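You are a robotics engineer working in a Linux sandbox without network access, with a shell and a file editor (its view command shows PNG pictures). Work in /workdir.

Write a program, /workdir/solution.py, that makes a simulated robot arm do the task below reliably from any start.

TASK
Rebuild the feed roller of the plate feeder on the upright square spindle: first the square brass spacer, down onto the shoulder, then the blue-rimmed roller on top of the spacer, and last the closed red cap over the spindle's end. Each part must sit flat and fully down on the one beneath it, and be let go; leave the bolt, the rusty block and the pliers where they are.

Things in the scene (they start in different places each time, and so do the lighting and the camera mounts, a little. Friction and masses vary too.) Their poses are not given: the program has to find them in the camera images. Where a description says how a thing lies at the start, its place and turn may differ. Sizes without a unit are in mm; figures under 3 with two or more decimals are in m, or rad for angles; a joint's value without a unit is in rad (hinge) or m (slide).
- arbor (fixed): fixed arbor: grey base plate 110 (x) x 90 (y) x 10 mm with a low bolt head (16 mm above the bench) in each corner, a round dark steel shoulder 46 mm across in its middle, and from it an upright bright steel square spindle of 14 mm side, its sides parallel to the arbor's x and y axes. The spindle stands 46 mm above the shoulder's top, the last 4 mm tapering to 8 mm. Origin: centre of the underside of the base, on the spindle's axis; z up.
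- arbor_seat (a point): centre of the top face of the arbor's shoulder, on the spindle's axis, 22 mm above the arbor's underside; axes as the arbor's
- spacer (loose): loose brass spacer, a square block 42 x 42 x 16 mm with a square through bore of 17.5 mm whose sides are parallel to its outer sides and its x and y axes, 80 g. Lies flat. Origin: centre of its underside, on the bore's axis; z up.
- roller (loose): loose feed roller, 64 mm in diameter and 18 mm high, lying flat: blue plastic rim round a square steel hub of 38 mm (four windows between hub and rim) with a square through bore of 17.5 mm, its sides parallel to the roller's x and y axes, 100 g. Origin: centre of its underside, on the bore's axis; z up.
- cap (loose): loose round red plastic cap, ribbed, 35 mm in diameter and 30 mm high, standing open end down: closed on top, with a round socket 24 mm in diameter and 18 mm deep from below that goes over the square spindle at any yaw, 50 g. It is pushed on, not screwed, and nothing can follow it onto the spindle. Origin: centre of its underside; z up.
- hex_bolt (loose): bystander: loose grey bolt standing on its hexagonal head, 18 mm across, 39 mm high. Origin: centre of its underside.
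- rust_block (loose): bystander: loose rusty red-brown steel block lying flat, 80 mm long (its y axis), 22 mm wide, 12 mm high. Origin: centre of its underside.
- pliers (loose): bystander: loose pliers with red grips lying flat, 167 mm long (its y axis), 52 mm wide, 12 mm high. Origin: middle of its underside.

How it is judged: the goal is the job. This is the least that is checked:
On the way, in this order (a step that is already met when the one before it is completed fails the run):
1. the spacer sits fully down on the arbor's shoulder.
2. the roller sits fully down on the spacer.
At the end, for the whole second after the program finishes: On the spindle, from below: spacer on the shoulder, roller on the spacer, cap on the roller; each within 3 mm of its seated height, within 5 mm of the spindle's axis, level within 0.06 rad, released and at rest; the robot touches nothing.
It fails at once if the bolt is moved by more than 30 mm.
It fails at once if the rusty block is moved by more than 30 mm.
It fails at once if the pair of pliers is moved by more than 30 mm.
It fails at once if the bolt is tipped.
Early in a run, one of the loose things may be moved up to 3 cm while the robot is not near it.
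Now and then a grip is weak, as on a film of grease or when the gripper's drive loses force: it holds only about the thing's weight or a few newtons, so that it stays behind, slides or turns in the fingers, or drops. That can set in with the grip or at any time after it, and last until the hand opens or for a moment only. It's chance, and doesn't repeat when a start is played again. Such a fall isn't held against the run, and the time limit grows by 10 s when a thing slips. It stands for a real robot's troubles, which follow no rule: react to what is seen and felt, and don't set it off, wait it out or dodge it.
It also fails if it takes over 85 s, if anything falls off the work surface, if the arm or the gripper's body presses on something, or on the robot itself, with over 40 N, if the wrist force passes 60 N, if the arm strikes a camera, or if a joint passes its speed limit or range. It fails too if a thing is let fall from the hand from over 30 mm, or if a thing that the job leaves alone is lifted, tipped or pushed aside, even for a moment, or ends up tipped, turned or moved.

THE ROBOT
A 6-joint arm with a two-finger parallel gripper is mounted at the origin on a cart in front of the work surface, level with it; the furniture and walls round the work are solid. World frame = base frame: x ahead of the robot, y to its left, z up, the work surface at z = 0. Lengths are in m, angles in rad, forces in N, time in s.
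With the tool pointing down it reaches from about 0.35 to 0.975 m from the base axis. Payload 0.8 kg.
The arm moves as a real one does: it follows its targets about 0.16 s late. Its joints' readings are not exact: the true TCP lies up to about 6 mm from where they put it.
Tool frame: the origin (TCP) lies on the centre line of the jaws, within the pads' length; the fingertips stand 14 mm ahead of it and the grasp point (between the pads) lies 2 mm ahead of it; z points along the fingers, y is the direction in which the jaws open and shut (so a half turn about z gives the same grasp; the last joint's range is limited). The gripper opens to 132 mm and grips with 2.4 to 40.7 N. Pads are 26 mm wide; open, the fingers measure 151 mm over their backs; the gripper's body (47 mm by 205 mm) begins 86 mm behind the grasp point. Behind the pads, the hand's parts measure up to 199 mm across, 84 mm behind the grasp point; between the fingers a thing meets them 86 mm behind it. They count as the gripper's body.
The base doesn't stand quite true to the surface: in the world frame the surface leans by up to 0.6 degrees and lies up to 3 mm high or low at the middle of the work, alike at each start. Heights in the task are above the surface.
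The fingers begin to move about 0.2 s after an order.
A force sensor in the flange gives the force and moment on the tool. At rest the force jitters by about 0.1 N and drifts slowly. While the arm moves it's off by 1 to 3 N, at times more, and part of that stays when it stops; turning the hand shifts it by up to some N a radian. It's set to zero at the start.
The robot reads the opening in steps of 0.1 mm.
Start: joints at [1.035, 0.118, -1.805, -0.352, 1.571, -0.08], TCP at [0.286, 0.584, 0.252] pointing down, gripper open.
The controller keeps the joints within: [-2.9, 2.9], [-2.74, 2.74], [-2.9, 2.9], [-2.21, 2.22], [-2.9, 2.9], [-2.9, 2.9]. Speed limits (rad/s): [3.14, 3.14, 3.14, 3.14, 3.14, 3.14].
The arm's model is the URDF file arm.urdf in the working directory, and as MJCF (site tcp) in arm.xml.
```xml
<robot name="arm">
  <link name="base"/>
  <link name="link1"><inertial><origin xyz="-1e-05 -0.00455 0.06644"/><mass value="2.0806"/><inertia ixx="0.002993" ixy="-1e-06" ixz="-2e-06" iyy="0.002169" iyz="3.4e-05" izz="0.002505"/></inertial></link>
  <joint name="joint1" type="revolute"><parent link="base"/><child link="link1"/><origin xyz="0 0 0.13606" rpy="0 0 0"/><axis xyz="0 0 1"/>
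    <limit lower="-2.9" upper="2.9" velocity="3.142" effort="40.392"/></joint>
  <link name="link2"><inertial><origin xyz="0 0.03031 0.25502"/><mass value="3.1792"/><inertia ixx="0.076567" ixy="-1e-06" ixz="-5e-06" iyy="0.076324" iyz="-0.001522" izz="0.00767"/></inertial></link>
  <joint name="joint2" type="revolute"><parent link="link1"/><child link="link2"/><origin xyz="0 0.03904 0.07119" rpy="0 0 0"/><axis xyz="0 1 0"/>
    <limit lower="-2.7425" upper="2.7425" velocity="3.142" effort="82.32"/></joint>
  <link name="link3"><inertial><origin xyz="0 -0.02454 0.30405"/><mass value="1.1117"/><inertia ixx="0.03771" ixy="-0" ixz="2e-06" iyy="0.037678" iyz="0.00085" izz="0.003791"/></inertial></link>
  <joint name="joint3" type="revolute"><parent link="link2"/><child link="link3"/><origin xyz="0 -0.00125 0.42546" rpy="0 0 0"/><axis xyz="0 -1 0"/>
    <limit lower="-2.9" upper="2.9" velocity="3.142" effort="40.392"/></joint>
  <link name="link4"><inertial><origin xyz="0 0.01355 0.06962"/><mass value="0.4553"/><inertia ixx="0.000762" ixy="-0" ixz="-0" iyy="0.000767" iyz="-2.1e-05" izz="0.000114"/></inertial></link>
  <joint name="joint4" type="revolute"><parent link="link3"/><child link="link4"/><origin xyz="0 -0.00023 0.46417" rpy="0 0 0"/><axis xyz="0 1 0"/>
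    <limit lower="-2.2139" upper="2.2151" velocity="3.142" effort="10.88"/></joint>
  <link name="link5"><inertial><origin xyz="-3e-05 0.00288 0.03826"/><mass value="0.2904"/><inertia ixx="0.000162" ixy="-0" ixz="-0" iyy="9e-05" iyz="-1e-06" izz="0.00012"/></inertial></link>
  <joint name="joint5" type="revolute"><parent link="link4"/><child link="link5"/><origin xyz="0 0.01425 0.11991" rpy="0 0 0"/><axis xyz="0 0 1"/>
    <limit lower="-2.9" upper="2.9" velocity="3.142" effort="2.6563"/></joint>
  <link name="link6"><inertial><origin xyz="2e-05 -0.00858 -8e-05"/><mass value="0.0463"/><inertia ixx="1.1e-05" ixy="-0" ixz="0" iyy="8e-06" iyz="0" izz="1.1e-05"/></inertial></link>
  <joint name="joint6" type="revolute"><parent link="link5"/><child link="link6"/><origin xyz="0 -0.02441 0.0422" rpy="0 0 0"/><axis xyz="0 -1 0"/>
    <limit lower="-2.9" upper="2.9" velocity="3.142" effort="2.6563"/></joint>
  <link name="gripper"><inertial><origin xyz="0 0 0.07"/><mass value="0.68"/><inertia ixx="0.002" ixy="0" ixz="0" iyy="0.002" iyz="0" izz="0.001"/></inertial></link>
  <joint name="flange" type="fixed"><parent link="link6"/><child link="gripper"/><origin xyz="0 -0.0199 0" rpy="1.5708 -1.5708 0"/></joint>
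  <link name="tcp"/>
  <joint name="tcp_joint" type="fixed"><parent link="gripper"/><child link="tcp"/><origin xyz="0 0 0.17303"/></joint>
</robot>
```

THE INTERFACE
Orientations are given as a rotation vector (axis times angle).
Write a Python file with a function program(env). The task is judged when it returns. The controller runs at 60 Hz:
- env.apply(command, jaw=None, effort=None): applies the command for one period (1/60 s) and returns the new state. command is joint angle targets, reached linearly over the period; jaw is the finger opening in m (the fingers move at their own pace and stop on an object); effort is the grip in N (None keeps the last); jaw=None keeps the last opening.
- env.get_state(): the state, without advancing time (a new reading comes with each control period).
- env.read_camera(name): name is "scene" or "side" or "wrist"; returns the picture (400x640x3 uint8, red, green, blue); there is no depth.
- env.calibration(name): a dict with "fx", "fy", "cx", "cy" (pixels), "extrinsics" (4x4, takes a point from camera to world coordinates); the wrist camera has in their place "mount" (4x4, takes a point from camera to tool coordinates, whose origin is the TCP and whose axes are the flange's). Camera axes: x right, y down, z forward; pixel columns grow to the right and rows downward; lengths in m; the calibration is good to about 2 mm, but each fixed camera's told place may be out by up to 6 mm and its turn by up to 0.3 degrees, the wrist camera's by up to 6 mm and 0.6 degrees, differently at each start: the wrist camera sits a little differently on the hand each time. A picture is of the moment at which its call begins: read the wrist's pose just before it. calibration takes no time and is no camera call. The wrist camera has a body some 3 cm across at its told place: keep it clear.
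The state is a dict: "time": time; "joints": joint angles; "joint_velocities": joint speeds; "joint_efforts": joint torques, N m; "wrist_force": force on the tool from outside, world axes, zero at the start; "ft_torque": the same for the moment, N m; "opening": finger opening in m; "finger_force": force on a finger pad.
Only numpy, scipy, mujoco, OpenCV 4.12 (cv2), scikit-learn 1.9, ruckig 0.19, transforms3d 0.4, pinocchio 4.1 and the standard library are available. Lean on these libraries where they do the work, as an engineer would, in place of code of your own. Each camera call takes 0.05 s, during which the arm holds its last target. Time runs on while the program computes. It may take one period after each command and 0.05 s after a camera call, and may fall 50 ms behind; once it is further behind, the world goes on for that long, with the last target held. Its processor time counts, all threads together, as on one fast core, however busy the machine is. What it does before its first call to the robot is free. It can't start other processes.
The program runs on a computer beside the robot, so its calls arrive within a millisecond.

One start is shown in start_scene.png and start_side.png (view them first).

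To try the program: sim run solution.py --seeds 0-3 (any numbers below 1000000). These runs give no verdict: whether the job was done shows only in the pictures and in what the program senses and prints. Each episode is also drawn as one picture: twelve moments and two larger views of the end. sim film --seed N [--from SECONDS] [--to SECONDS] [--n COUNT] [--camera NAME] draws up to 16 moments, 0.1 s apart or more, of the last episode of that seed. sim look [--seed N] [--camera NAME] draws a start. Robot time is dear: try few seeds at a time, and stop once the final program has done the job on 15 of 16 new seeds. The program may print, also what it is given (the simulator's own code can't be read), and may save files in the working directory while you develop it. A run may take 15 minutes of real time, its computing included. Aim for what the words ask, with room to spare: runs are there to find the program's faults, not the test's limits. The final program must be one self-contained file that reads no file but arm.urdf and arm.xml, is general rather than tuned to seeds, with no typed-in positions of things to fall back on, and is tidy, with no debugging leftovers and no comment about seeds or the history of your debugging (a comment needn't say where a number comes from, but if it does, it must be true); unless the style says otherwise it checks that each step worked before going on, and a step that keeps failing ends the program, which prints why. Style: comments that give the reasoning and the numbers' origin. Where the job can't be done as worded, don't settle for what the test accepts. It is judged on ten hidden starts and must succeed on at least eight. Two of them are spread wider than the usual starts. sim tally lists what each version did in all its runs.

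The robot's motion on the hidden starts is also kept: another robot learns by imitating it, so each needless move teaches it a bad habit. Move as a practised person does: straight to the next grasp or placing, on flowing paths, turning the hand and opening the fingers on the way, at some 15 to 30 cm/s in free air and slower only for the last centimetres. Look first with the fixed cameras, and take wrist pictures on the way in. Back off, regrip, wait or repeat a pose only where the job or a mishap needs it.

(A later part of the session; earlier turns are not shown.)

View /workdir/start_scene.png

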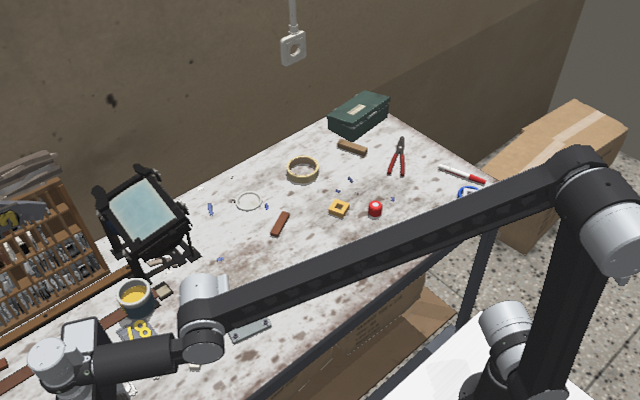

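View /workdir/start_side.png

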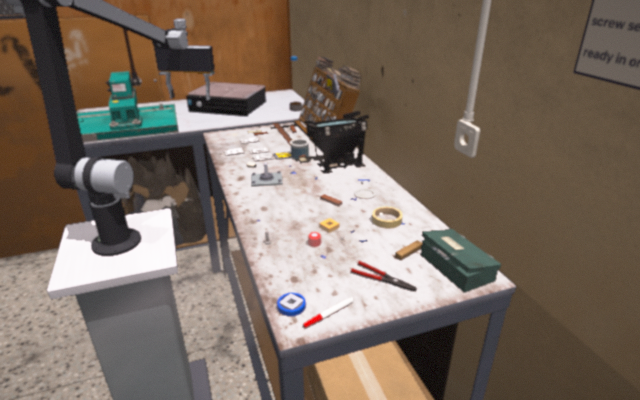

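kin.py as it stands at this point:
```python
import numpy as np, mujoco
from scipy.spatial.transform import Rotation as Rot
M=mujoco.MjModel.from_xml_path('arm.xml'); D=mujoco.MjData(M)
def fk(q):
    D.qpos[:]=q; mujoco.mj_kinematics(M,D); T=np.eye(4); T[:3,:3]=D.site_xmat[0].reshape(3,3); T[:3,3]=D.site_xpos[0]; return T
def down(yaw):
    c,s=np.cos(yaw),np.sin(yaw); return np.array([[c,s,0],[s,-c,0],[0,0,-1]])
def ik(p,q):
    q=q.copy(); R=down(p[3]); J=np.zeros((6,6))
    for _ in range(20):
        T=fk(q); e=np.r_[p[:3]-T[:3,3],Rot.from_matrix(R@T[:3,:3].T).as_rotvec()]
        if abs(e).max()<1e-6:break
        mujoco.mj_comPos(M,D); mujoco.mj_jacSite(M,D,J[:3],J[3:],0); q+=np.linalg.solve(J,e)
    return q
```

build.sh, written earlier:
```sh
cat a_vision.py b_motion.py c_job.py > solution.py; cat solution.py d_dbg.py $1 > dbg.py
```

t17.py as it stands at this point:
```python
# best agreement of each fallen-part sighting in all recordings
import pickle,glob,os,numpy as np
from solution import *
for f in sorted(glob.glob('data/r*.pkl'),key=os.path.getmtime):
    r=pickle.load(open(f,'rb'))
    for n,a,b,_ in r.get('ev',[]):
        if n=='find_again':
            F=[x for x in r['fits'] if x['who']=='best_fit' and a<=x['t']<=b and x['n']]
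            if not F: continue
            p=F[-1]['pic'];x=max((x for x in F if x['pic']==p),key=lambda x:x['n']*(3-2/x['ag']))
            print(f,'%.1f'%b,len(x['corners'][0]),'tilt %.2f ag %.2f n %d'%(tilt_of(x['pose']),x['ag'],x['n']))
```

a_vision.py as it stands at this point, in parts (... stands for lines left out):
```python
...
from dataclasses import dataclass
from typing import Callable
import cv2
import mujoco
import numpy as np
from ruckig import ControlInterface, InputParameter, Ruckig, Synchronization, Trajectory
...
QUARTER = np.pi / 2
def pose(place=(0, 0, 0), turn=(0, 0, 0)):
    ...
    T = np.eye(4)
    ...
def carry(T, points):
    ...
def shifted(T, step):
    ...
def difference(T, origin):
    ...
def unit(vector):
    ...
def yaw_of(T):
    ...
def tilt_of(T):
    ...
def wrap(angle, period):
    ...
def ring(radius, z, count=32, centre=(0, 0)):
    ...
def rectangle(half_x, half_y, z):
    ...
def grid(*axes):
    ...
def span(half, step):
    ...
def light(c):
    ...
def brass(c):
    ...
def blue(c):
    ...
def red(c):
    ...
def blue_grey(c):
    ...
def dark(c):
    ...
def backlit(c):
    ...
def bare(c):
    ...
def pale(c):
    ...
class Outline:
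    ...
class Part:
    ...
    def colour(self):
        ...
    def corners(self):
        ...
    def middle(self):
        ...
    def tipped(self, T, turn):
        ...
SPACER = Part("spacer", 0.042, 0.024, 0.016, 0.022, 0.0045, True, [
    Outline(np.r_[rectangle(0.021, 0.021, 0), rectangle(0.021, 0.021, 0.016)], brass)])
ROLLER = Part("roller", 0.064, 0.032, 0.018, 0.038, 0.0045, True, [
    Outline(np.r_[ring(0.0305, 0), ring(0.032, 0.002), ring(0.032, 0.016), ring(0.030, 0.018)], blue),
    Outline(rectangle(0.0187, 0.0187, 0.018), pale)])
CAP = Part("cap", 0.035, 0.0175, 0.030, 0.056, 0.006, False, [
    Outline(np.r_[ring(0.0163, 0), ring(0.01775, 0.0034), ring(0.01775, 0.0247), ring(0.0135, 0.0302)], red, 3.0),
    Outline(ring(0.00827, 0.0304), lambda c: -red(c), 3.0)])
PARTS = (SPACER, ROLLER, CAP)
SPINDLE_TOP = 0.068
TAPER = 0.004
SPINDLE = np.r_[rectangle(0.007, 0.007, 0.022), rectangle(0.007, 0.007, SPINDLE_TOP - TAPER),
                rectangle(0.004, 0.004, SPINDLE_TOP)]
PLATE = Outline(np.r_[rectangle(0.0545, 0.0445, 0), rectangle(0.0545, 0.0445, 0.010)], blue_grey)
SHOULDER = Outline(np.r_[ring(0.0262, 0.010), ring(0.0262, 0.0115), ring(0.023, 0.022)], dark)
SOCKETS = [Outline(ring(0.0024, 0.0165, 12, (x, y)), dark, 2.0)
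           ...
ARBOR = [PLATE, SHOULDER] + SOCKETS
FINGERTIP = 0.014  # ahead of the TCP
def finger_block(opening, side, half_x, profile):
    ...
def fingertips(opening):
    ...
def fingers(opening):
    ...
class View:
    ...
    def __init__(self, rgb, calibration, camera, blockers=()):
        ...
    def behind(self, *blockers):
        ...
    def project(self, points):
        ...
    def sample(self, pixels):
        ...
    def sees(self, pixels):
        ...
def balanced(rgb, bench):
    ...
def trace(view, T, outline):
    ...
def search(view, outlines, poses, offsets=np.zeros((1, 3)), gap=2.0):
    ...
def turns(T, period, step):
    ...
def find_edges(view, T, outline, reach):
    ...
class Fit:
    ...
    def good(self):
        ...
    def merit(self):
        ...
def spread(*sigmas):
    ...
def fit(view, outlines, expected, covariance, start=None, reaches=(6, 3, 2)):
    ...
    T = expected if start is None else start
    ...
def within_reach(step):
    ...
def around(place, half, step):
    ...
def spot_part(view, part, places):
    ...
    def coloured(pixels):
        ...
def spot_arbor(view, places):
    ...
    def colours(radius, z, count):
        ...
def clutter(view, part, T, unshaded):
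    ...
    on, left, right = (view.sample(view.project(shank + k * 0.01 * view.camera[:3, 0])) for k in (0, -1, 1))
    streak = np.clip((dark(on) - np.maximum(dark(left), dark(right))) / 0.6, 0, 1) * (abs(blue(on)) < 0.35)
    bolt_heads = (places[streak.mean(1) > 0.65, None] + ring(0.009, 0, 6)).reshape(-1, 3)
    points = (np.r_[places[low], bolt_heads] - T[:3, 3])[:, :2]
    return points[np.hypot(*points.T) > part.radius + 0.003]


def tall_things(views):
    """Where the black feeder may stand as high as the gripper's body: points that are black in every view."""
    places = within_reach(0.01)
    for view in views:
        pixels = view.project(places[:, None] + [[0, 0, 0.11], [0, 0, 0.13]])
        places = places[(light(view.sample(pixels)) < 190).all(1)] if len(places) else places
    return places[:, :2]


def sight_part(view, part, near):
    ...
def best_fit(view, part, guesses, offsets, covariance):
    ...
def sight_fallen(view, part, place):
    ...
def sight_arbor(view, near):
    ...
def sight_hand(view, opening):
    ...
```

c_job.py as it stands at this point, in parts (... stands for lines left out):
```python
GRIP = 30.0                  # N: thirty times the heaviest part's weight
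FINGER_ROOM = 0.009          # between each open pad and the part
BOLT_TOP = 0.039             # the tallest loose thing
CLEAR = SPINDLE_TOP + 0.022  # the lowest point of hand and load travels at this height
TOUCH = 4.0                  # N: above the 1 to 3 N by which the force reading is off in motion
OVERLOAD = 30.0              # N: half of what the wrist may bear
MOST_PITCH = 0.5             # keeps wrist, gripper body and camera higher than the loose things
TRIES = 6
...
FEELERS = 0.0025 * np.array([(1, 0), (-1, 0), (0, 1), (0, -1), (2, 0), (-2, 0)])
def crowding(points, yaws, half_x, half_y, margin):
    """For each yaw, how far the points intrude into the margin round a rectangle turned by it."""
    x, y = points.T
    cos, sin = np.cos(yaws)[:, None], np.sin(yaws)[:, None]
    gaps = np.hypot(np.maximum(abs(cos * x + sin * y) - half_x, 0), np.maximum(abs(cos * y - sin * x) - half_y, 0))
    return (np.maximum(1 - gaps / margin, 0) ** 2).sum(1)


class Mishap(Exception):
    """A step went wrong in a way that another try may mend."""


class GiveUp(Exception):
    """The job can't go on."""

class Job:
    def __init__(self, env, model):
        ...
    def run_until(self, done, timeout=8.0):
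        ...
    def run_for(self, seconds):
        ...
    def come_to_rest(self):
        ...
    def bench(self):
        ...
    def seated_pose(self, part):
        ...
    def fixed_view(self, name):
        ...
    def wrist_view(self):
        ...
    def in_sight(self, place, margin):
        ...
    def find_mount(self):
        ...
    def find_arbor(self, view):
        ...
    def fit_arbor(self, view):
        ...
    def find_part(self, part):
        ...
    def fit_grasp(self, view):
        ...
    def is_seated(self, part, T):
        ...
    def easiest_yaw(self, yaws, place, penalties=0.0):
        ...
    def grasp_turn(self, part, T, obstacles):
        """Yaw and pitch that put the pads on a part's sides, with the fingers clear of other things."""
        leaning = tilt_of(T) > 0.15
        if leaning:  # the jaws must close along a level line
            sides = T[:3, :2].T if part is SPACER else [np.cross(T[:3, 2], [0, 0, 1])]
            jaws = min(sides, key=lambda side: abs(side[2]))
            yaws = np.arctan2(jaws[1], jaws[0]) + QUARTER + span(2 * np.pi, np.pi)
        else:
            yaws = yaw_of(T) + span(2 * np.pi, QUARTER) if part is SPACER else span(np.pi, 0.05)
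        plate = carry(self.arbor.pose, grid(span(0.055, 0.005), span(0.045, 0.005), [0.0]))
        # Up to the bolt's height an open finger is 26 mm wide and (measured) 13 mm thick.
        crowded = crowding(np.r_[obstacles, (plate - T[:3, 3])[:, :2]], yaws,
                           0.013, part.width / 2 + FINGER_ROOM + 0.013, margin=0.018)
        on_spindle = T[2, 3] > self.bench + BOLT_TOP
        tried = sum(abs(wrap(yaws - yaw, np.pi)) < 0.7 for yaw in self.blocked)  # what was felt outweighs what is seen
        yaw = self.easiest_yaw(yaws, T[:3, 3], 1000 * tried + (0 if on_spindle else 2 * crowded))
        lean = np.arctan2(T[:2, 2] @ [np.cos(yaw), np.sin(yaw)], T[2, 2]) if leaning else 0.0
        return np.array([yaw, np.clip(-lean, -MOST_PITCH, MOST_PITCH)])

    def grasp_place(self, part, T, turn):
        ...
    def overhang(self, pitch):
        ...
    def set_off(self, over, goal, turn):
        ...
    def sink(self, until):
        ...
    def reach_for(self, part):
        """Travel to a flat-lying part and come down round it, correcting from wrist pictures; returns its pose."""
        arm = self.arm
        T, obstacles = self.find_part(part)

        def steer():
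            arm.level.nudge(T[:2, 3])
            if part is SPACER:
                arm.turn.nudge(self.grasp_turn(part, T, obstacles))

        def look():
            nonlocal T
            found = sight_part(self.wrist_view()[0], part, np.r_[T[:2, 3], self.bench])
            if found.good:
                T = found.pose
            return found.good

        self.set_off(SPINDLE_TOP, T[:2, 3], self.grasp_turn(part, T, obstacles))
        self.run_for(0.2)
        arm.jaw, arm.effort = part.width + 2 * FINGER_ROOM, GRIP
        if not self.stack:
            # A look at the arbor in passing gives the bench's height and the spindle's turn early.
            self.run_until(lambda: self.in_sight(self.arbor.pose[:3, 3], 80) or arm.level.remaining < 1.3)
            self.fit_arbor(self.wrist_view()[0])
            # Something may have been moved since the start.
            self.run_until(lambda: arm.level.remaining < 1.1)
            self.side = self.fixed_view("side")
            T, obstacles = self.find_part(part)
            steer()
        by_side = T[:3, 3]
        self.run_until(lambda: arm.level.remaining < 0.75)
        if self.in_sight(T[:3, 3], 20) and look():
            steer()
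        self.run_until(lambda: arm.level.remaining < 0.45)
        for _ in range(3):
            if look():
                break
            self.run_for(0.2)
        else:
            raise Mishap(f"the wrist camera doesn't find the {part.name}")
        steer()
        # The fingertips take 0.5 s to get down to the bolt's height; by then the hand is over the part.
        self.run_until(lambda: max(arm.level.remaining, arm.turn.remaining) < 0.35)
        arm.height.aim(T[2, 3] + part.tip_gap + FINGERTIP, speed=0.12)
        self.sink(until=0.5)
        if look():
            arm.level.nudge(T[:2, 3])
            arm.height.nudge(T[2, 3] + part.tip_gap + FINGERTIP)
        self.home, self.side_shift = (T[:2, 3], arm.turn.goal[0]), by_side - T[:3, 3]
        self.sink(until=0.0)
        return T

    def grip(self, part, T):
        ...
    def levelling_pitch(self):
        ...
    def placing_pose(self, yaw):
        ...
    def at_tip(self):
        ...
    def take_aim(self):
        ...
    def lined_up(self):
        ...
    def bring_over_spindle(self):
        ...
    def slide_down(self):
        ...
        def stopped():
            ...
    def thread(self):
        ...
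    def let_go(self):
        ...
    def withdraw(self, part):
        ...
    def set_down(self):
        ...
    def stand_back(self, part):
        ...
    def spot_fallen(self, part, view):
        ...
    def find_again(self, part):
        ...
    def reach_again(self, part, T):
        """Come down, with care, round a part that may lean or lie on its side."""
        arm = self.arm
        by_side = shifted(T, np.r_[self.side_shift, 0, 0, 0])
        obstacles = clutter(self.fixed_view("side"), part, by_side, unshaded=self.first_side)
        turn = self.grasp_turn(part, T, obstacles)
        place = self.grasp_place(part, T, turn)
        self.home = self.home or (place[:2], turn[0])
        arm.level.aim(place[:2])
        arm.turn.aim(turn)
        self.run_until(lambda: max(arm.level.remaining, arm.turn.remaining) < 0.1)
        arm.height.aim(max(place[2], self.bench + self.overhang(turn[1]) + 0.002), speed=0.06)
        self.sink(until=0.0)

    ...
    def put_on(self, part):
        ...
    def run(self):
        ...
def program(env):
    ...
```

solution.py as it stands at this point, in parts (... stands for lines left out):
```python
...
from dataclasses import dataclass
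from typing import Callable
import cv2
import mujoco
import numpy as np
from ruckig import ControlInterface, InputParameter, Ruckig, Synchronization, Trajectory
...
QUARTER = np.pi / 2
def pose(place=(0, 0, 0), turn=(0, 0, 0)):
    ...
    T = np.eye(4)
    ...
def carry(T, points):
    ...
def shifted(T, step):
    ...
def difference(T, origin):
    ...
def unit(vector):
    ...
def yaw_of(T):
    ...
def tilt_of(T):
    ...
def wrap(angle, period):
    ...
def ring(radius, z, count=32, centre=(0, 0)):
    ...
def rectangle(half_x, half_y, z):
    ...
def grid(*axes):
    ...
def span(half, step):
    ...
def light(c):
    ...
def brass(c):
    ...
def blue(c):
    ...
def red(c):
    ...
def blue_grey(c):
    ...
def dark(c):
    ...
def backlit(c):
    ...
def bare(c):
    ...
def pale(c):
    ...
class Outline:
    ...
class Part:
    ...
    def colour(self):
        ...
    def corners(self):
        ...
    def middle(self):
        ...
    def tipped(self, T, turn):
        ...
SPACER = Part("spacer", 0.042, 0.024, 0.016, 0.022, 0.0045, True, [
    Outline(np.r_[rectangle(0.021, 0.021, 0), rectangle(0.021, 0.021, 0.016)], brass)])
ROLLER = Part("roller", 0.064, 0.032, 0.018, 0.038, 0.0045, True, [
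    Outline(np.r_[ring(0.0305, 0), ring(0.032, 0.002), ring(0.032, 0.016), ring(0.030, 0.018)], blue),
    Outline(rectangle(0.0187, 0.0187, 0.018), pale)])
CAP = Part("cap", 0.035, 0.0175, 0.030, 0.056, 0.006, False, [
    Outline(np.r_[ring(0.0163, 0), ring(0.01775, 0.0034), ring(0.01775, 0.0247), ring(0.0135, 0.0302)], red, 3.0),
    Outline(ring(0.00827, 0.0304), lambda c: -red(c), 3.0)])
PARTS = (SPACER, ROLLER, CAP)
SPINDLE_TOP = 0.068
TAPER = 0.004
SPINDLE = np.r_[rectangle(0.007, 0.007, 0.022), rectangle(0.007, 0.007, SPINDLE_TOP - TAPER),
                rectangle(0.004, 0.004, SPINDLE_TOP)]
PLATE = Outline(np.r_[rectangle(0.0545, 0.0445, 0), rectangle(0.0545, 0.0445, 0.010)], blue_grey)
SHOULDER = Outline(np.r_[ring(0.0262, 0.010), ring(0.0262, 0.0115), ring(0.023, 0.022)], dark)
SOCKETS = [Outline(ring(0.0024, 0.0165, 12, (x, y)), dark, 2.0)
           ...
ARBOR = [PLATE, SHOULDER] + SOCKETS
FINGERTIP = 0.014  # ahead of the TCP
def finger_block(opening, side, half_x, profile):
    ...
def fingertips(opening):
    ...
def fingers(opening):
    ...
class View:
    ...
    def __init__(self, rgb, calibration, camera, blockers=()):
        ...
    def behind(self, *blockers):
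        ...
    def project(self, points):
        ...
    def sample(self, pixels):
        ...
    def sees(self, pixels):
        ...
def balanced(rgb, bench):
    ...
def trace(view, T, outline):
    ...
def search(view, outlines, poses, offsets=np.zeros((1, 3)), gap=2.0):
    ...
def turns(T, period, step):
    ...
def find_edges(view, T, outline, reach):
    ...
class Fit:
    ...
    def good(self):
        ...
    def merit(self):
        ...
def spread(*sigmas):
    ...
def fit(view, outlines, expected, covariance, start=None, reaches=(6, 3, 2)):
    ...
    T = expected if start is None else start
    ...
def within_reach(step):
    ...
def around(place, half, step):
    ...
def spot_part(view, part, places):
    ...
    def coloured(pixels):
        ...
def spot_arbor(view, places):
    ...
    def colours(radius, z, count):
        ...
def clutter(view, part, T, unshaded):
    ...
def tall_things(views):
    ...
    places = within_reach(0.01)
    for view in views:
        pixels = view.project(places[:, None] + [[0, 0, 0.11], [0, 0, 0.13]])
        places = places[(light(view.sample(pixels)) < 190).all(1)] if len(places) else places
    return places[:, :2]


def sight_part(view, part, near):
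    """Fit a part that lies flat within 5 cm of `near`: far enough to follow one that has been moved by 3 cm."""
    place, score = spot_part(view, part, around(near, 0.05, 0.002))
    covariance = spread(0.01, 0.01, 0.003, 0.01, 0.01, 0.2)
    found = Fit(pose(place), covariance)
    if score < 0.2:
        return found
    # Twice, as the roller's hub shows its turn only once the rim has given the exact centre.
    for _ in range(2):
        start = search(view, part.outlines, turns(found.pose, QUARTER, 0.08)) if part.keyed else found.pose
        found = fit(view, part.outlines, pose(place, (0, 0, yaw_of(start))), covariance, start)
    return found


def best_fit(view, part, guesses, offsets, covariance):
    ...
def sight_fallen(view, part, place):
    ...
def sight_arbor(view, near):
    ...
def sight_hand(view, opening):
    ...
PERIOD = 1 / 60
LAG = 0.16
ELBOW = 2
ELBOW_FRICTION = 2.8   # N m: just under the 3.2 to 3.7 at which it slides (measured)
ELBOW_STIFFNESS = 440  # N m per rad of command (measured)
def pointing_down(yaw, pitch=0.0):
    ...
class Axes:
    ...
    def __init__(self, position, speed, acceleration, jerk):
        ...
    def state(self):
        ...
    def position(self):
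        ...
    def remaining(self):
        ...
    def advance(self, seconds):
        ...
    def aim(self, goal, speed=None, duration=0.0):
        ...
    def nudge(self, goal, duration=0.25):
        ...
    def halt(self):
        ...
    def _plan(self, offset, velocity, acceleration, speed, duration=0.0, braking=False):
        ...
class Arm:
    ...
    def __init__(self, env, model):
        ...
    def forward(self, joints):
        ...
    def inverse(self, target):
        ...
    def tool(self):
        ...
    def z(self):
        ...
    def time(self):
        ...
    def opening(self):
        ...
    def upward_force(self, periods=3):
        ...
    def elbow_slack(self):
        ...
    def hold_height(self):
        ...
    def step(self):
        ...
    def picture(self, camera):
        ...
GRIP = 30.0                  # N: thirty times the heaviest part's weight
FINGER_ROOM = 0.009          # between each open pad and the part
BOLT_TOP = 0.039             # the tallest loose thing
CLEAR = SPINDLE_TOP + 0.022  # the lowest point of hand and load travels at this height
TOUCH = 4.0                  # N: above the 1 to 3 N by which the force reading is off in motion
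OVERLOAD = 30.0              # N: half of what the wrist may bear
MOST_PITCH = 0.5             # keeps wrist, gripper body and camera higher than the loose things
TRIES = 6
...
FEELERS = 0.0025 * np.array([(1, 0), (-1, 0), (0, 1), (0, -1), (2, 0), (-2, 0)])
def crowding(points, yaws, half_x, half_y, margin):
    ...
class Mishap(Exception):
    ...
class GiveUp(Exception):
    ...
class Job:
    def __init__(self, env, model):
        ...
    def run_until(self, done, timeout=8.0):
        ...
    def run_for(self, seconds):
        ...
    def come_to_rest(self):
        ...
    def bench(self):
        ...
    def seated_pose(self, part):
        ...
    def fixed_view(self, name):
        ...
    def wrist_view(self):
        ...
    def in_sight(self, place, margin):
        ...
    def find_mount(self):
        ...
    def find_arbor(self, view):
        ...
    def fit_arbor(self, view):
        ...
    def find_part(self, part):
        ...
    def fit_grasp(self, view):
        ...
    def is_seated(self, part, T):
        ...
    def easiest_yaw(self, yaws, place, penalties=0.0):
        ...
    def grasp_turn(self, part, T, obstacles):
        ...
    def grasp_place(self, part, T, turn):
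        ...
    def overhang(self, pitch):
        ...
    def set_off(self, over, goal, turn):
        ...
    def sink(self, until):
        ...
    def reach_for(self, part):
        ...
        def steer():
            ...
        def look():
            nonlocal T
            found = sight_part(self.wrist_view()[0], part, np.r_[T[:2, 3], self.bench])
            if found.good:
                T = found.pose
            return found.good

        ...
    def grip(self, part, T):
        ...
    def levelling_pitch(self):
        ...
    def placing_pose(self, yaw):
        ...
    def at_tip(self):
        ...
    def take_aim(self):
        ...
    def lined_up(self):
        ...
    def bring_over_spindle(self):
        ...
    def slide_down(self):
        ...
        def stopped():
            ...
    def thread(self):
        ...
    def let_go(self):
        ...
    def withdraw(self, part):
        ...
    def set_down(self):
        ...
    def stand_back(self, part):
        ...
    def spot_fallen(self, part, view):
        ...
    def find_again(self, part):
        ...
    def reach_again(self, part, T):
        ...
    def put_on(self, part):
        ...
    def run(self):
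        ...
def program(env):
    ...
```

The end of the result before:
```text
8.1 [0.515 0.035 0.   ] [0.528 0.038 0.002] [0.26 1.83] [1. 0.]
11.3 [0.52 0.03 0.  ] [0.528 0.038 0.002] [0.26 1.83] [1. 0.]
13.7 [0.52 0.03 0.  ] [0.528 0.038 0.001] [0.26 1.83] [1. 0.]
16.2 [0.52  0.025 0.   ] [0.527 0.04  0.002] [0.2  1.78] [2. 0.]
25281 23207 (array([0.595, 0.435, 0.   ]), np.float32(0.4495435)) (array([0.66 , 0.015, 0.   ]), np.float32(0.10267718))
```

```bash
cd /workdir && export OMP_NUM_THREADS=1 && cat > t19.py <<'E'
import pickle,glob,os,time
from solution import *
from kin import fk
def neighbours(view, part, T):
    view = view.behind(carry(T, part.corners))
    places = around(np.r_[T[:2, 3], 0.01], 0.075, 0.003)
    pixels = view.project(places[:, None])
    c = view.sample(pixels)[:, 0]
    return (places - T[:3, 3])[view.sees(pixels)[:, 0] & (np.ptp(c, axis=1) > 0.2 * light(c)), :2]
ims=[]
for f in sorted(glob.glob('data/r*.pkl'),key=os.path.getmtime):
    r=pickle.load(open(f,'rb'))
    if 'fits' not in r: continue
    F={x['pic']:x for x in r['fits'] if x['who']=='sight_part' or (f.endswith('6639.pkl') and x['ag']>.95 and x['who']=='best_fit' and tilt_of(x['pose'])<.05)}
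    o=[]
    for p,x in F.items():
        if x['ag']<.6: continue
        n,st,rgb=r['pics'][p];tool=fk(st['joints'])
        part=SPACER if len(x['corners'][0])==8 else ROLLER if abs(x['corners'][0]).max()>.0315 else CAP
        v=View(balanced(rgb,rgb[::12,::12]),r['cal_wrist'],x['cam'],[carry(tool,h) for h in fingers(st['opening'])])
        t=time.process_time();P=neighbours(v,part,x['pose']);dt=time.process_time()-t
        d=np.sort(np.hypot(*P.T))-part.width/2
        o.append('%s:%d/%s'%(part.name[0],(d<.026).sum(),'%.0f'%(d[0]*1e3) if len(d) else '-'))
        if (d<.03).sum()>0:
            im=rgb.copy()
            for u in v.project(np.c_[P+x['pose'][:2,3],np.full(len(P),.01)]): cv2.circle(im,tuple(u.astype(int).tolist()),1,(0,255,0),-1)
            cv2.putText(im,f[6:10]+' '+o[-1],(5,25),0,.8,(255,255,0),2);ims.append(cv2.resize(im,(400,250),interpolation=cv2.INTER_AREA))
    print(f[6:10],*o)
print(dt,len(ims));ims=ims[:30]
while len(ims)%5: ims.append(ims[0]*0)
cv2.imwrite('m1.png',np.vstack([np.hstack(ims[i:i+5]) for i in range(0,len(ims),5)])[...,::-1])
E
python t19.py
```

View /workdir/m1.png

```text
7988 s:0/36 s:0/36 s:0/36 r:8/16 r:0/- r:5/22 c:0/- c:0/- c:0/-
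4877 s:0/40 s:0/40 r:0/- r:0/- r:0/- c:0/- c:0/-
5169 s:0/- s:0/67 s:0/71 r:0/- r:0/- c:0/- c:0/- c:0/-
4968 s:0/- s:0/- s:0/- r:0/41 r:0/- r:0/- c:0/- c:0/- c:0/-
5513 s:0/- s:0/59 s:0/59 r:0/- r:0/- r:0/- c:0/- c:0/- c:0/-
7676 s:0/83 s:0/-
3820 s:4/11 s:6/11 s:7/14 r:0/68 r:0/66 r:0/66 c:0/- c:0/- c:0/-
5698 s:0/- s:0/- s:0/- r:0/- r:0/- r:0/- c:0/- c:0/-
3822 s:0/51 s:0/53 s:0/52 r:0/- r:0/- r:0/- c:0/- c:0/-
6083 s:0/- s:0/- s:0/- r:0/- r:0/- c:0/- c:0/- c:0/-
7990 s:0/- s:0/- r:0/34 r:0/- c:0/- c:0/-
4068 s:0/83 s:0/81 s:0/79 r:0/- r:0/- c:0/- c:0/-
0885 s:0/- s:0/- r:0/- r:0/- c:0/- c:0/- c:0/-
1342 s:0/35 s:0/38 s:0/40 r:0/40 r:0/40 r:0/38 c:0/- c:0/- c:0/-
7181 s:0/- s:0/- r:0/- r:0/- c:0/- c:0/- c:0/-
8227 s:0/- s:0/- s:0/- r:0/- r:0/- r:0/- c:0/- c:0/- c:0/-
6313 s:0/39 s:0/36 r:17/19 r:3/23 r:19/19 c:0/- c:0/- c:0/-
2998 s:0/- s:0/- s:0/- r:0/66 r:0/64 r:0/64 c:0/- c:0/-
1315 s:1/25 s:0/26 s:0/30 r:0/- r:0/- r:0/- c:0/34 c:0/34 c:0/36
5463 s:0/- s:0/- r:0/29 r:0/31 c:0/- c:0/- c:0/-
2488 s:0/- s:0/79 r:0/- r:0/- r:0/- c:8/7 c:5/10 c:3/7
6639 s:0/- s:0/- s:0/- s:55/9 s:61/6 s:68/5 s:68/5 s:65/5 s:64/5 s:58/6 s:57/6
9121 s:0/- s:0/44
0.0010437309999999922 22
```

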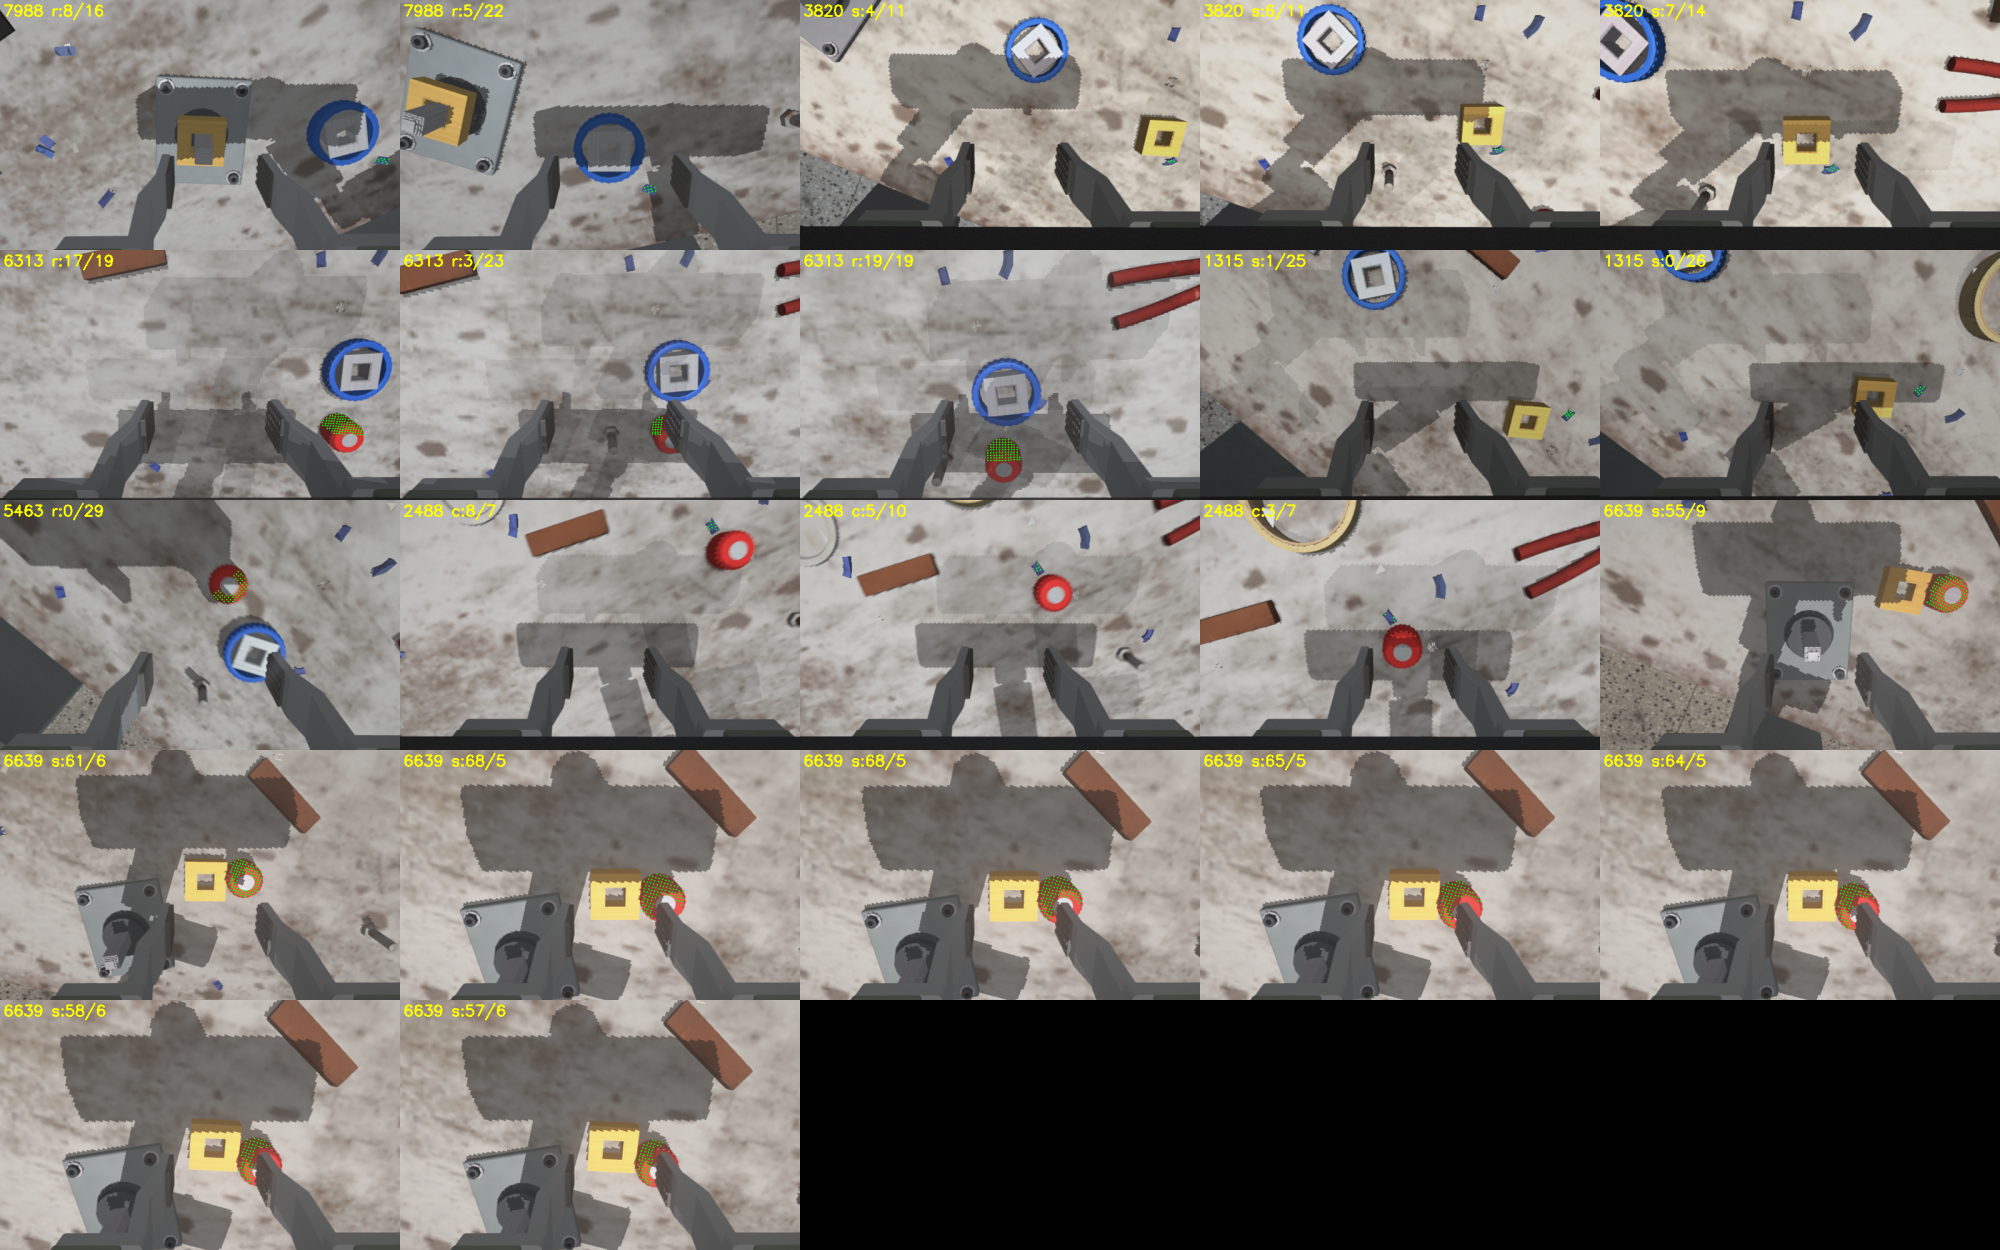

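```bash
cd /workdir && export OMP_NUM_THREADS=1 && python - <<'E'
def sub(f,a,b):
    s=open(f).read(); assert s.count(a)==1,(f,a,s.count(a)); open(f,'w').write(s.replace(a,b))
sub('a_vision.py','''def tall_things(views):''','''def neighbours(view, part, T):
    """The same for coloured things in a wrist picture. From afar, the closest ones blur into the part."""
    view = view.behind(carry(T, part.corners))
    places = around(T[:3, 3] * [1, 1, 0] + [0, 0, 0.01], 0.075, 0.003).reshape(51, 51, 3)
    pixels = view.project(places)
    c = view.sample(pixels)
    _, blobs = cv2.connectedComponents((view.sees(pixels) & (np.ptp(c, axis=2) > 0.2 * light(c))).astype(np.uint8))
    big = (blobs > 0) & (np.bincount(blobs.ravel())[blobs] > 25)  # the chips on the bench are smaller, and flat
    return (places[big] - T[:3, 3])[:, :2]


def tall_things(views):''')
sub('c_job.py','''class Mishap(Exception):''','''def finger_crowding(points, yaws, part):
    """Up to the bolt's height an open finger is 26 mm wide and (measured) 13 mm thick."""
    return crowding(points, yaws, 0.026 / 2, part.width / 2 + FINGER_ROOM + 0.013, margin=0.018)


class Mishap(Exception):''')
sub('c_job.py','''        # Up to the bolt's height an open finger is 26 mm wide and (measured) 13 mm thick.
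        crowded = crowding(np.r_[obstacles, (plate - T[:3, 3])[:, :2]], yaws,
                           0.013, part.width / 2 + FINGER_ROOM + 0.013, margin=0.018)
''','''        crowded = finger_crowding(np.r_[obstacles, (plate - T[:3, 3])[:, :2]], yaws, part)
''')
sub('c_job.py','''        T, obstacles = self.find_part(part)

        def steer():
            arm.level.nudge(T[:2, 3])
            if part is SPACER:
                arm.turn.nudge(self.grasp_turn(part, T, obstacles))

        def look():
            nonlocal T
            found = sight_part(self.wrist_view()[0], part, np.r_[T[:2, 3], self.bench])
            if found.good:
                T = found.pose
''','''        T, obstacles = self.find_part(part)
        close_by = np.zeros((0, 2))

        def steer():
            arm.level.nudge(T[:2, 3])
            if part is SPACER or finger_crowding(close_by, arm.turn.goal[:1], part)[0] > 1:
                arm.turn.nudge(self.grasp_turn(part, T, np.r_[obstacles, close_by]))

        def look():
            nonlocal T, close_by
            view, _ = self.wrist_view()
            found = sight_part(view, part, np.r_[T[:2, 3], self.bench])
            if found.good:
                T, close_by = found.pose, neighbours(view, part, found.pose)
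''')
sub('c_job.py','''        obstacles = clutter(self.fixed_view("side"), part, by_side, unshaded=self.first_side)
''','''        obstacles = np.r_[clutter(self.fixed_view("side"), part, by_side, unshaded=self.first_side),
                          neighbours(self.wrist_view()[0], part, T)]
''')
E
sh build.sh x_drop.py; sed -i '/^def neighbours/,/^    return (places/d' t19.py; python t19.py | grep -v '^[0-9]* \(.:0/[-0-9]* *\)*$'; sim run dbg.py --seeds 14,15
```

```text
6313 s:0/- s:0/- r:17/19 r:3/23 r:19/19 c:0/- c:0/- c:0/-
6639 s:0/- s:0/- s:0/- s:55/9 s:61/6 s:68/5 s:68/5 s:65/5 s:64/5 s:58/6 s:57/6
0.0006373200000000523 12
seed 14: ran (43.16 s, 0.96 s of it while the program computed)
  peaks (forces smoothed over 0.04 s; joint_speed as a share of its limit): {'wrist_N': 12.54, 'joint_speed': 0.43}
  printed:
    [5.72] INJECT drop spacer 0.1
    [6.10] Mishap: the spacer doesn't lie in the fingers as it should.
    [6.25] Mishap: the spacer slipped out of the fingers.
    [8.00] spacer vs seat [ 82.6 -65.9 -20.6] tilt 0.002
    [15.84] spacer vs seat [ 2.  -0.1  1.4] tilt 0.013
    [21.34] INJECT drop roller 0.023
    [21.84] Mishap: the roller doesn't lie in the fingers as it should.
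    [21.91] Mishap: the roller slipped out of the fingers.
    [23.68] roller vs seat [-49.5 101.  -36.3] tilt 0.014
    [30.36] roller vs seat [ 2.2 -0.2  2.3] tilt 0.020
    [33.71] INJECT drop cap 0.086
    [34.04] Mishap: the cap doesn't lie in the fingers as it should.
    [34.24] Mishap: the cap slipped out of the fingers.
    [35.54] cap vs seat [ 6.  -8.8 10.2] tilt 0.554
    [41.17] cap vs seat [2.4 0.3 1.2] tilt 0.003
    [41.79] Done: spacer, roller and cap are seated.
    rec 6639 reach@4.1 grip@4.5 find_@8.0 is_se@8.0=False grip@11.8 bring@13.4 slide@15.4=True let_g@15.7 is_se@15.8=True reach@18.8 grip@19.2 find_@23.7 is_se@23.7=False grip@26.5 bring@28.2 slide@29.9=True let_g@30.2 is_se@30.4=True reach@32.4 grip@32.7 find_@35.5 is_se@35.5=False grip@38.1 bring@39.6 slide@40.7=True let_g@41.0 is_se@41.2=True
    entry 0.6mm/0.45s 0.2mm/0.65s 0.2mm/0.68s
seed 15: ran (72.21 s, 0.97 s of it while the program computed)
  peaks (forces smoothed over 0.04 s; joint_speed as a share of its limit): {'wrist_N': 5.8, 'joint_speed': 0.48}
  printed:
    [7.37] INJECT drop spacer 0.078
    [7.67] Mishap: the spacer doesn't lie in the fingers as it should.
    [7.88] Mishap: the spacer slipped out of the fingers.
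    [10.53] spacer vs seat [ -29.1 -145.3    2.8] tilt 1.566
    [13.28] Mishap: the spacer has fallen over and must be stood up.
    [18.82] spacer vs seat [ -36.7 -372.2  -14.6] tilt 0.005
    [25.82] spacer vs seat [2.5 1.2 1.7] tilt 0.010
    [32.03] INJECT drop roller 0.034
    [32.55] Mishap: the roller slipped out of the fingers.
    [34.26] roller vs seat [-79.3  46.1 -37.4] tilt 0.028
    [42.52] roller vs seat [1.9 0.8 1.5] tilt 0.015
    [49.33] INJECT drop cap 0.081
    [49.65] Mishap: the cap hangs askew in the fingers.
    [49.87] Mishap: the cap slipped out of the fingers.
    [52.08] cap vs seat [-241.2  -69.8  -35.9] tilt 1.567
    [55.72] Mishap: the cap has fallen over and must be stood up.
    [62.72] cap vs seat [ -22.1 -542.8  -56.7] tilt 0.014
    [70.17] cap vs seat [1.9 0.7 1.1] tilt 0.015
    [70.81] Done: spacer, roller and cap are seated.
    rec 4200 reach@5.1 grip@5.4 find_@10.5 is_se@10.5=False grip@13.3 let_g@17.3 set_d@17.3 find_@18.8 is_se@18.8=False grip@20.7 bring@23.2 slide@25.4=True let_g@25.7 is_se@25.8=True reach@29.4 grip@29.7 find_@34.3 is_se@34.3=False grip@37.8 bring@40.1 slide@42.1=True let_g@42.4 is_se@42.5=True reach@46.4 grip@46.8 find_@52.1 is_se@52.1=False grip@55.7 let_g@61.1 set_d@61.1 find_@62.7 is_se@62.7=False grip@65.0 bring@68.4 slide@69.7=True let_g@70.0 is_se@70.2=True
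    entry 0.6mm/0.68s 0.3mm/0.88s 0.1mm/0.95s
seed 14 drawn, picture: /workdir/pics/film_33_14.png
seed 15 drawn, picture: /workdir/pics/film_33_15.png
2 run
```

```bash
cd /workdir && export OMP_NUM_THREADS=1; cat ends.py; python ends.py pics/film_33_*.png pics/film_30_*.png pics/film_29_*.png 2>&1 | tail -1; ls pics | tail -30; python show.py 6639 s
```

View /workdir/pics/film_33_15.png

```text
import cv2,sys,numpy as np
T=[]
for f in sys.argv[1:]:
    im=cv2.imread(f);w=im[675:,:600];s=im[675:,600:].astype(int)
    m=((s[...,0]-s[...,1])>35).astype('f4');m=cv2.blur(m,(15,9));y,x=np.unravel_index(m.argmax(),m.shape)
    g=150/np.median(w)
    t=np.hstack([cv2.resize(np.clip(w[110:360,200:450]*g,0,255).astype('u1'),(240,240)),cv2.resize(np.clip(cv2.getRectSubPix(im[675:,600:],(60,60),(float(x),float(y)))*g,0,255).astype('u1'),(240,240),interpolation=cv2.INTER_CUBIC)])
    cv2.putText(t,f.split('_')[-1][:-4],(4,18),0,.6,(0,255,255),2);T.append(t)
while len(T)%4:T.append(T[0]*0)
cv2.imwrite('m3.png',np.vstack([np.hstack(T[i:i+4]) for i in range(0,len(T),4)]))
TypeError: 'NoneType' object is not subscriptable
film_31_14.png
film_33_14.png
film_33_15.png
film_4_0.png
film_5_0.png
film_9_1.png
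film_9_2.png
film_9_3.png
film_9_4.png
look_1.png
look_10.png
look_11.png
look_12.png
look_13.png
look_14.png
look_15.png
look_16.png
look_17.png
look_18.png
look_19.png
look_2.png
look_3.png
look_4.png
look_5.png
look_6.png
look_7.png
look_8.png
look_9.png
part_0_0.png
part_1_5.png
gaps [(6.82, 0.183), (8.0, 0.258), (22.48, 0.258), (23.68, 0.258), (24.02, 0.117), (34.81, 0.217), (35.54, 0.317)]
```

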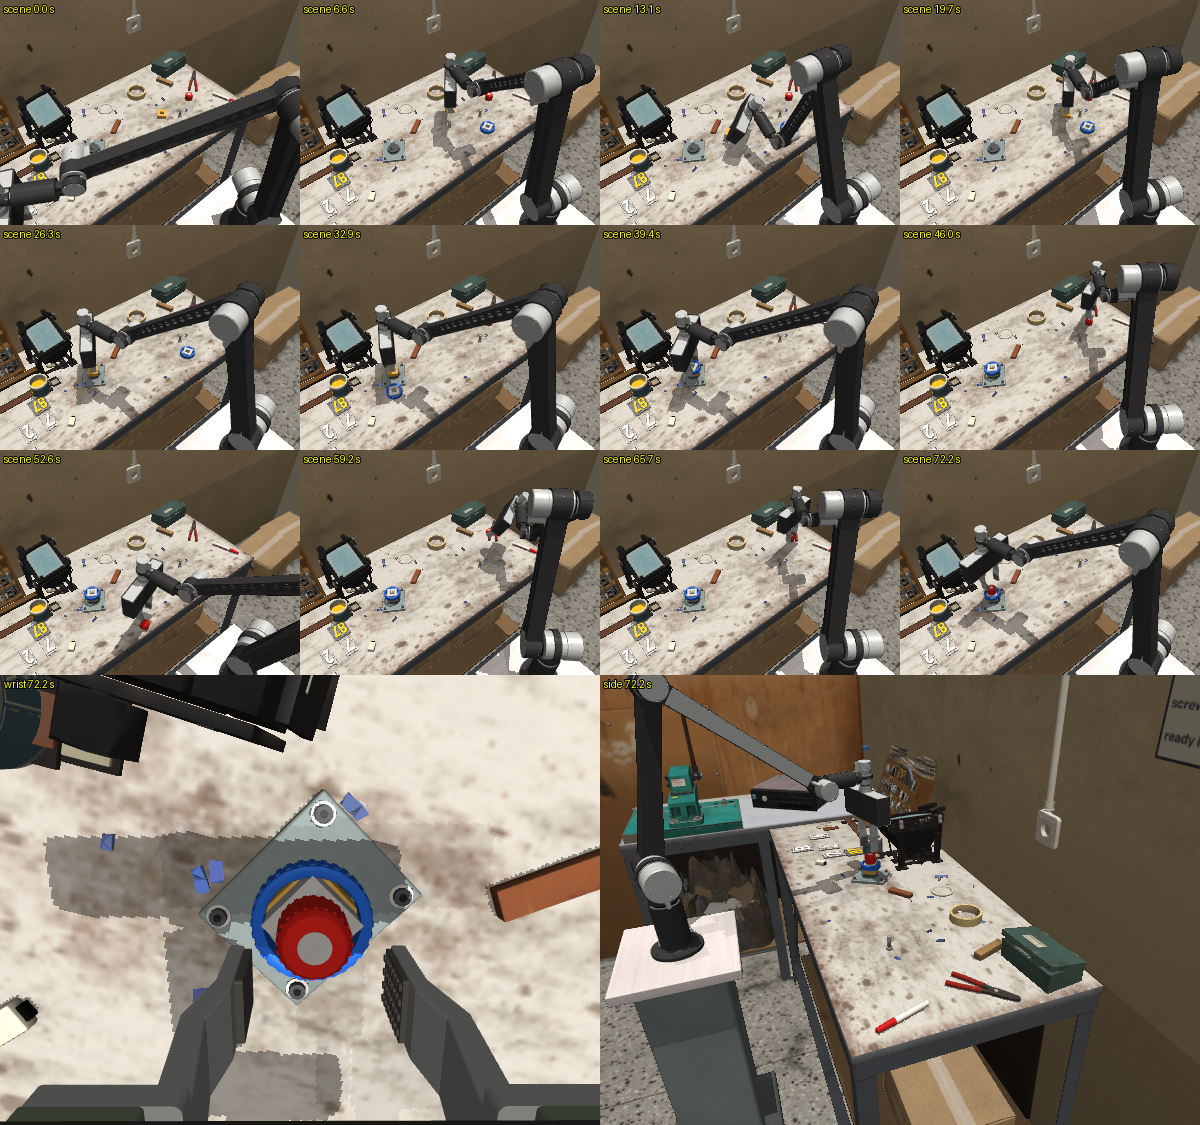

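```bash
cd /workdir && sh build.sh && awk 'length>120{print FILENAME": "FNR": "length}' solution.py; grep -n -i 'seed\|debug\|pickle\|open(\|imwrite\|todo' solution.py; python - <<'E'
import ast,re,collections
s=open('solution.py').read();t=ast.parse(s)
names=[n.name for n in ast.walk(t) if isinstance(n,(ast.FunctionDef,ast.ClassDef))]+[x.id for n in t.body if isinstance(n,ast.Assign) for x in n.targets]
print('unused:',[n for n in names if len(re.findall(r'\b%s\b'%n,s))<2])
E
grep -n "measured" solution.py | cut -c1-150
```

View /workdir/m2.png

```text
unused: ['program']
6:fix its own place on the hand. The held part and the arbor are then measured in the same pictures,
9:Lengths are in m, angles in rad. Sizes are the task's unless marked as measured.
86:# alone. Each is scaled (from measured colours) to be 0 on grey and about 1 on its own thing.
164:# bevels, the ribs, the cap's grey disc and the arbor's details are as measured in wrist pictures.
194:    """Each black pad, alone and with the steel tip that carries it; sizes as measured in wrist pictures."""
339:            # Cauchy weights. Edges scatter by 0.2 px (measured), but neighbours err alike: count 0.7 px.
505:ELBOW_FRICTION = 2.8   # N m: just under the 3.2 to 3.7 at which it slides (measured)
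506:ELBOW_STIFFNESS = 440  # N m per rad of command (measured)
648:        puts the hand 3 mm off its line (measured).
708:    """Up to the bolt's height an open finger is 26 mm wide and (measured) 13 mm thick."""
810:            # The joints' error changes by some millimetres (measured) from one posture to another.
870:        20 mm or more too high, and the cap 8 mm too high or tipped by 0.27 (measured).
1052:        # Joint friction leaves the hand some millimetres off for half a second (measured); sink meanwhile.
1190:            # With the pose left so free a look-alike can agree by 0.65; the parts do by over 0.8 (measured).
```

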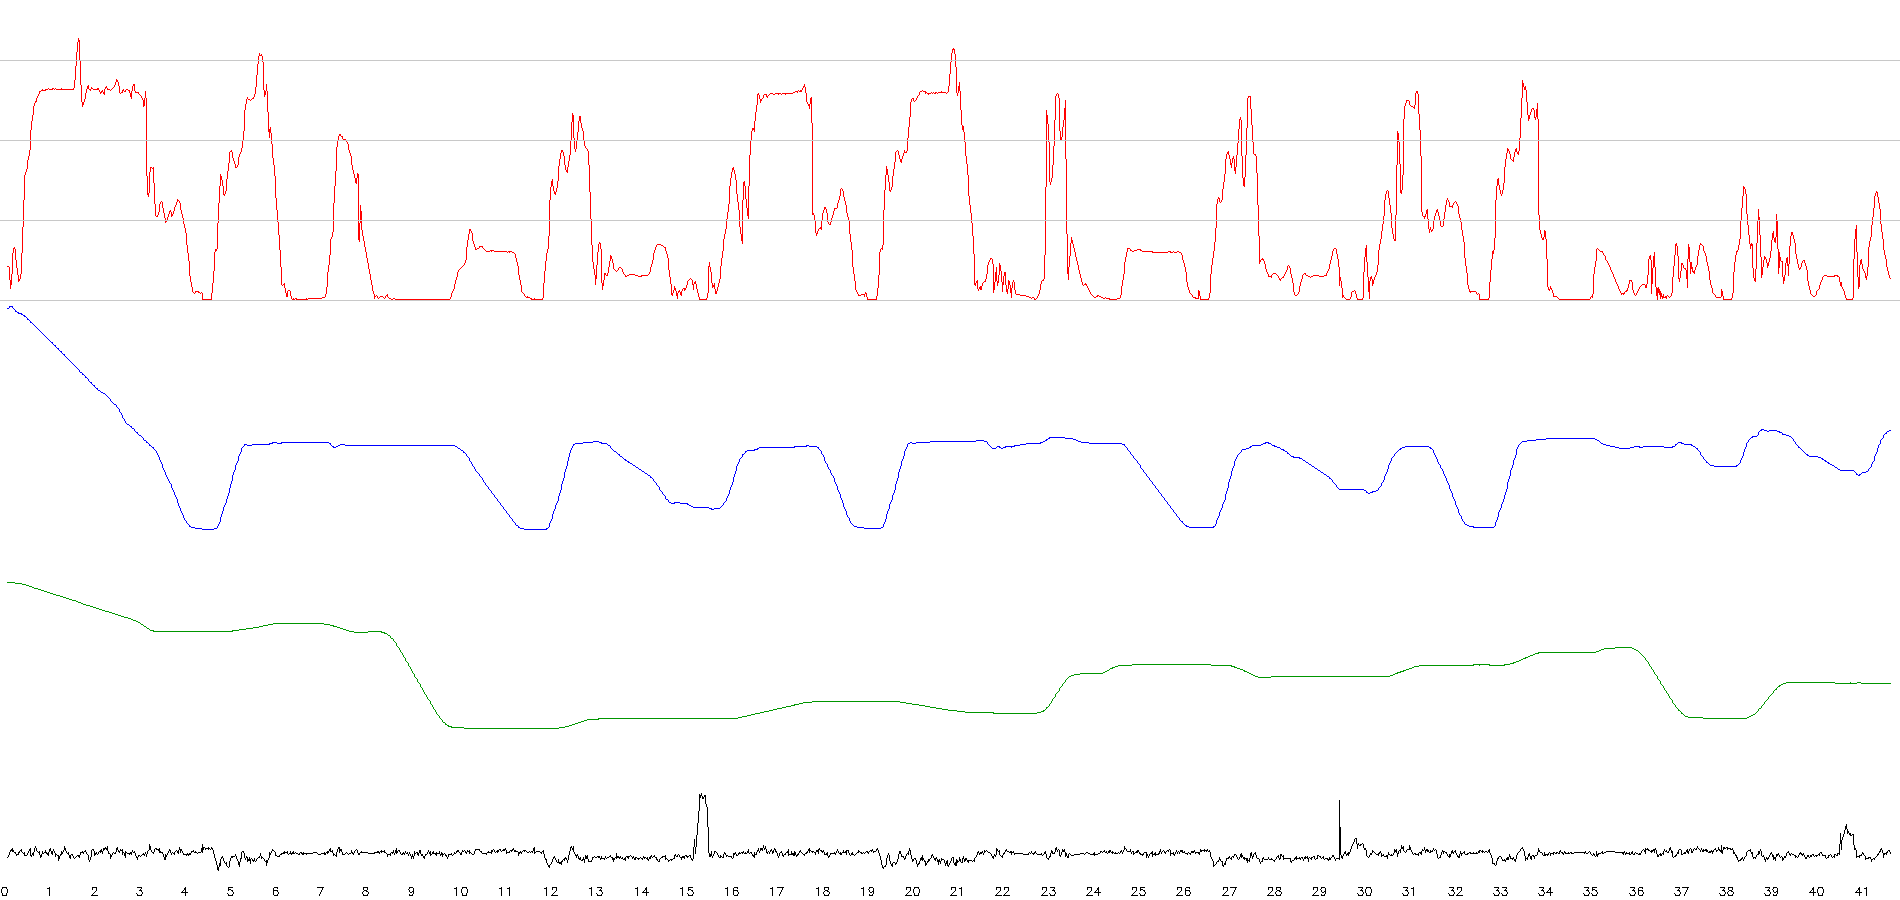

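```bash
cd /workdir && python - <<'E'
s=open('a_vision.py').read()
s=s.replace("Lengths are in m, angles in rad. Sizes are the task's unless marked as measured.","Lengths are in m, angles in rad. The things' sizes are the task's unless marked as measured;\nmargins and thresholds are chosen.")
open('a_vision.py','w').write(s)
E
sh build.sh; md5sum solution.py; sim run solution.py --seeds 100-103
```

```text
9f511af1003a8bdb8e00c557b26b3d4f  solution.py
seed 100: ran (33.13 s)
  peaks (forces smoothed over 0.04 s; joint_speed as a share of its limit): {'wrist_N': 12.52, 'joint_speed': 0.26}
  printed:
    The spacer has caught on the spindle's end.
    The spacer has caught on the spindle's end.
    Done: spacer, roller and cap are seated.
seed 101: ran (28.32 s)
  peaks (forces smoothed over 0.04 s; joint_speed as a share of its limit): {'wrist_N': 2.84, 'joint_speed': 0.29}
  printed:
    Done: spacer, roller and cap are seated.
seed 102: ran (28.78 s)
  peaks (forces smoothed over 0.04 s; joint_speed as a share of its limit): {'wrist_N': 8.15, 'joint_speed': 0.22}
  printed:
    Done: spacer, roller and cap are seated.
seed 103: ran (27.3 s)
  peaks (forces smoothed over 0.04 s; joint_speed as a share of its limit): {'wrist_N': 8.65, 'joint_speed': 0.26}
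  printed:
    Done: spacer, roller and cap are seated.
seed 100 drawn, picture: /workdir/pics/film_37_100.png
seed 101 drawn, picture: /workdir/pics/film_37_101.png
seed 102 drawn, picture: /workdir/pics/film_37_102.png
seed 103 drawn, picture: /workdir/pics/film_37_103.png
4 run
```

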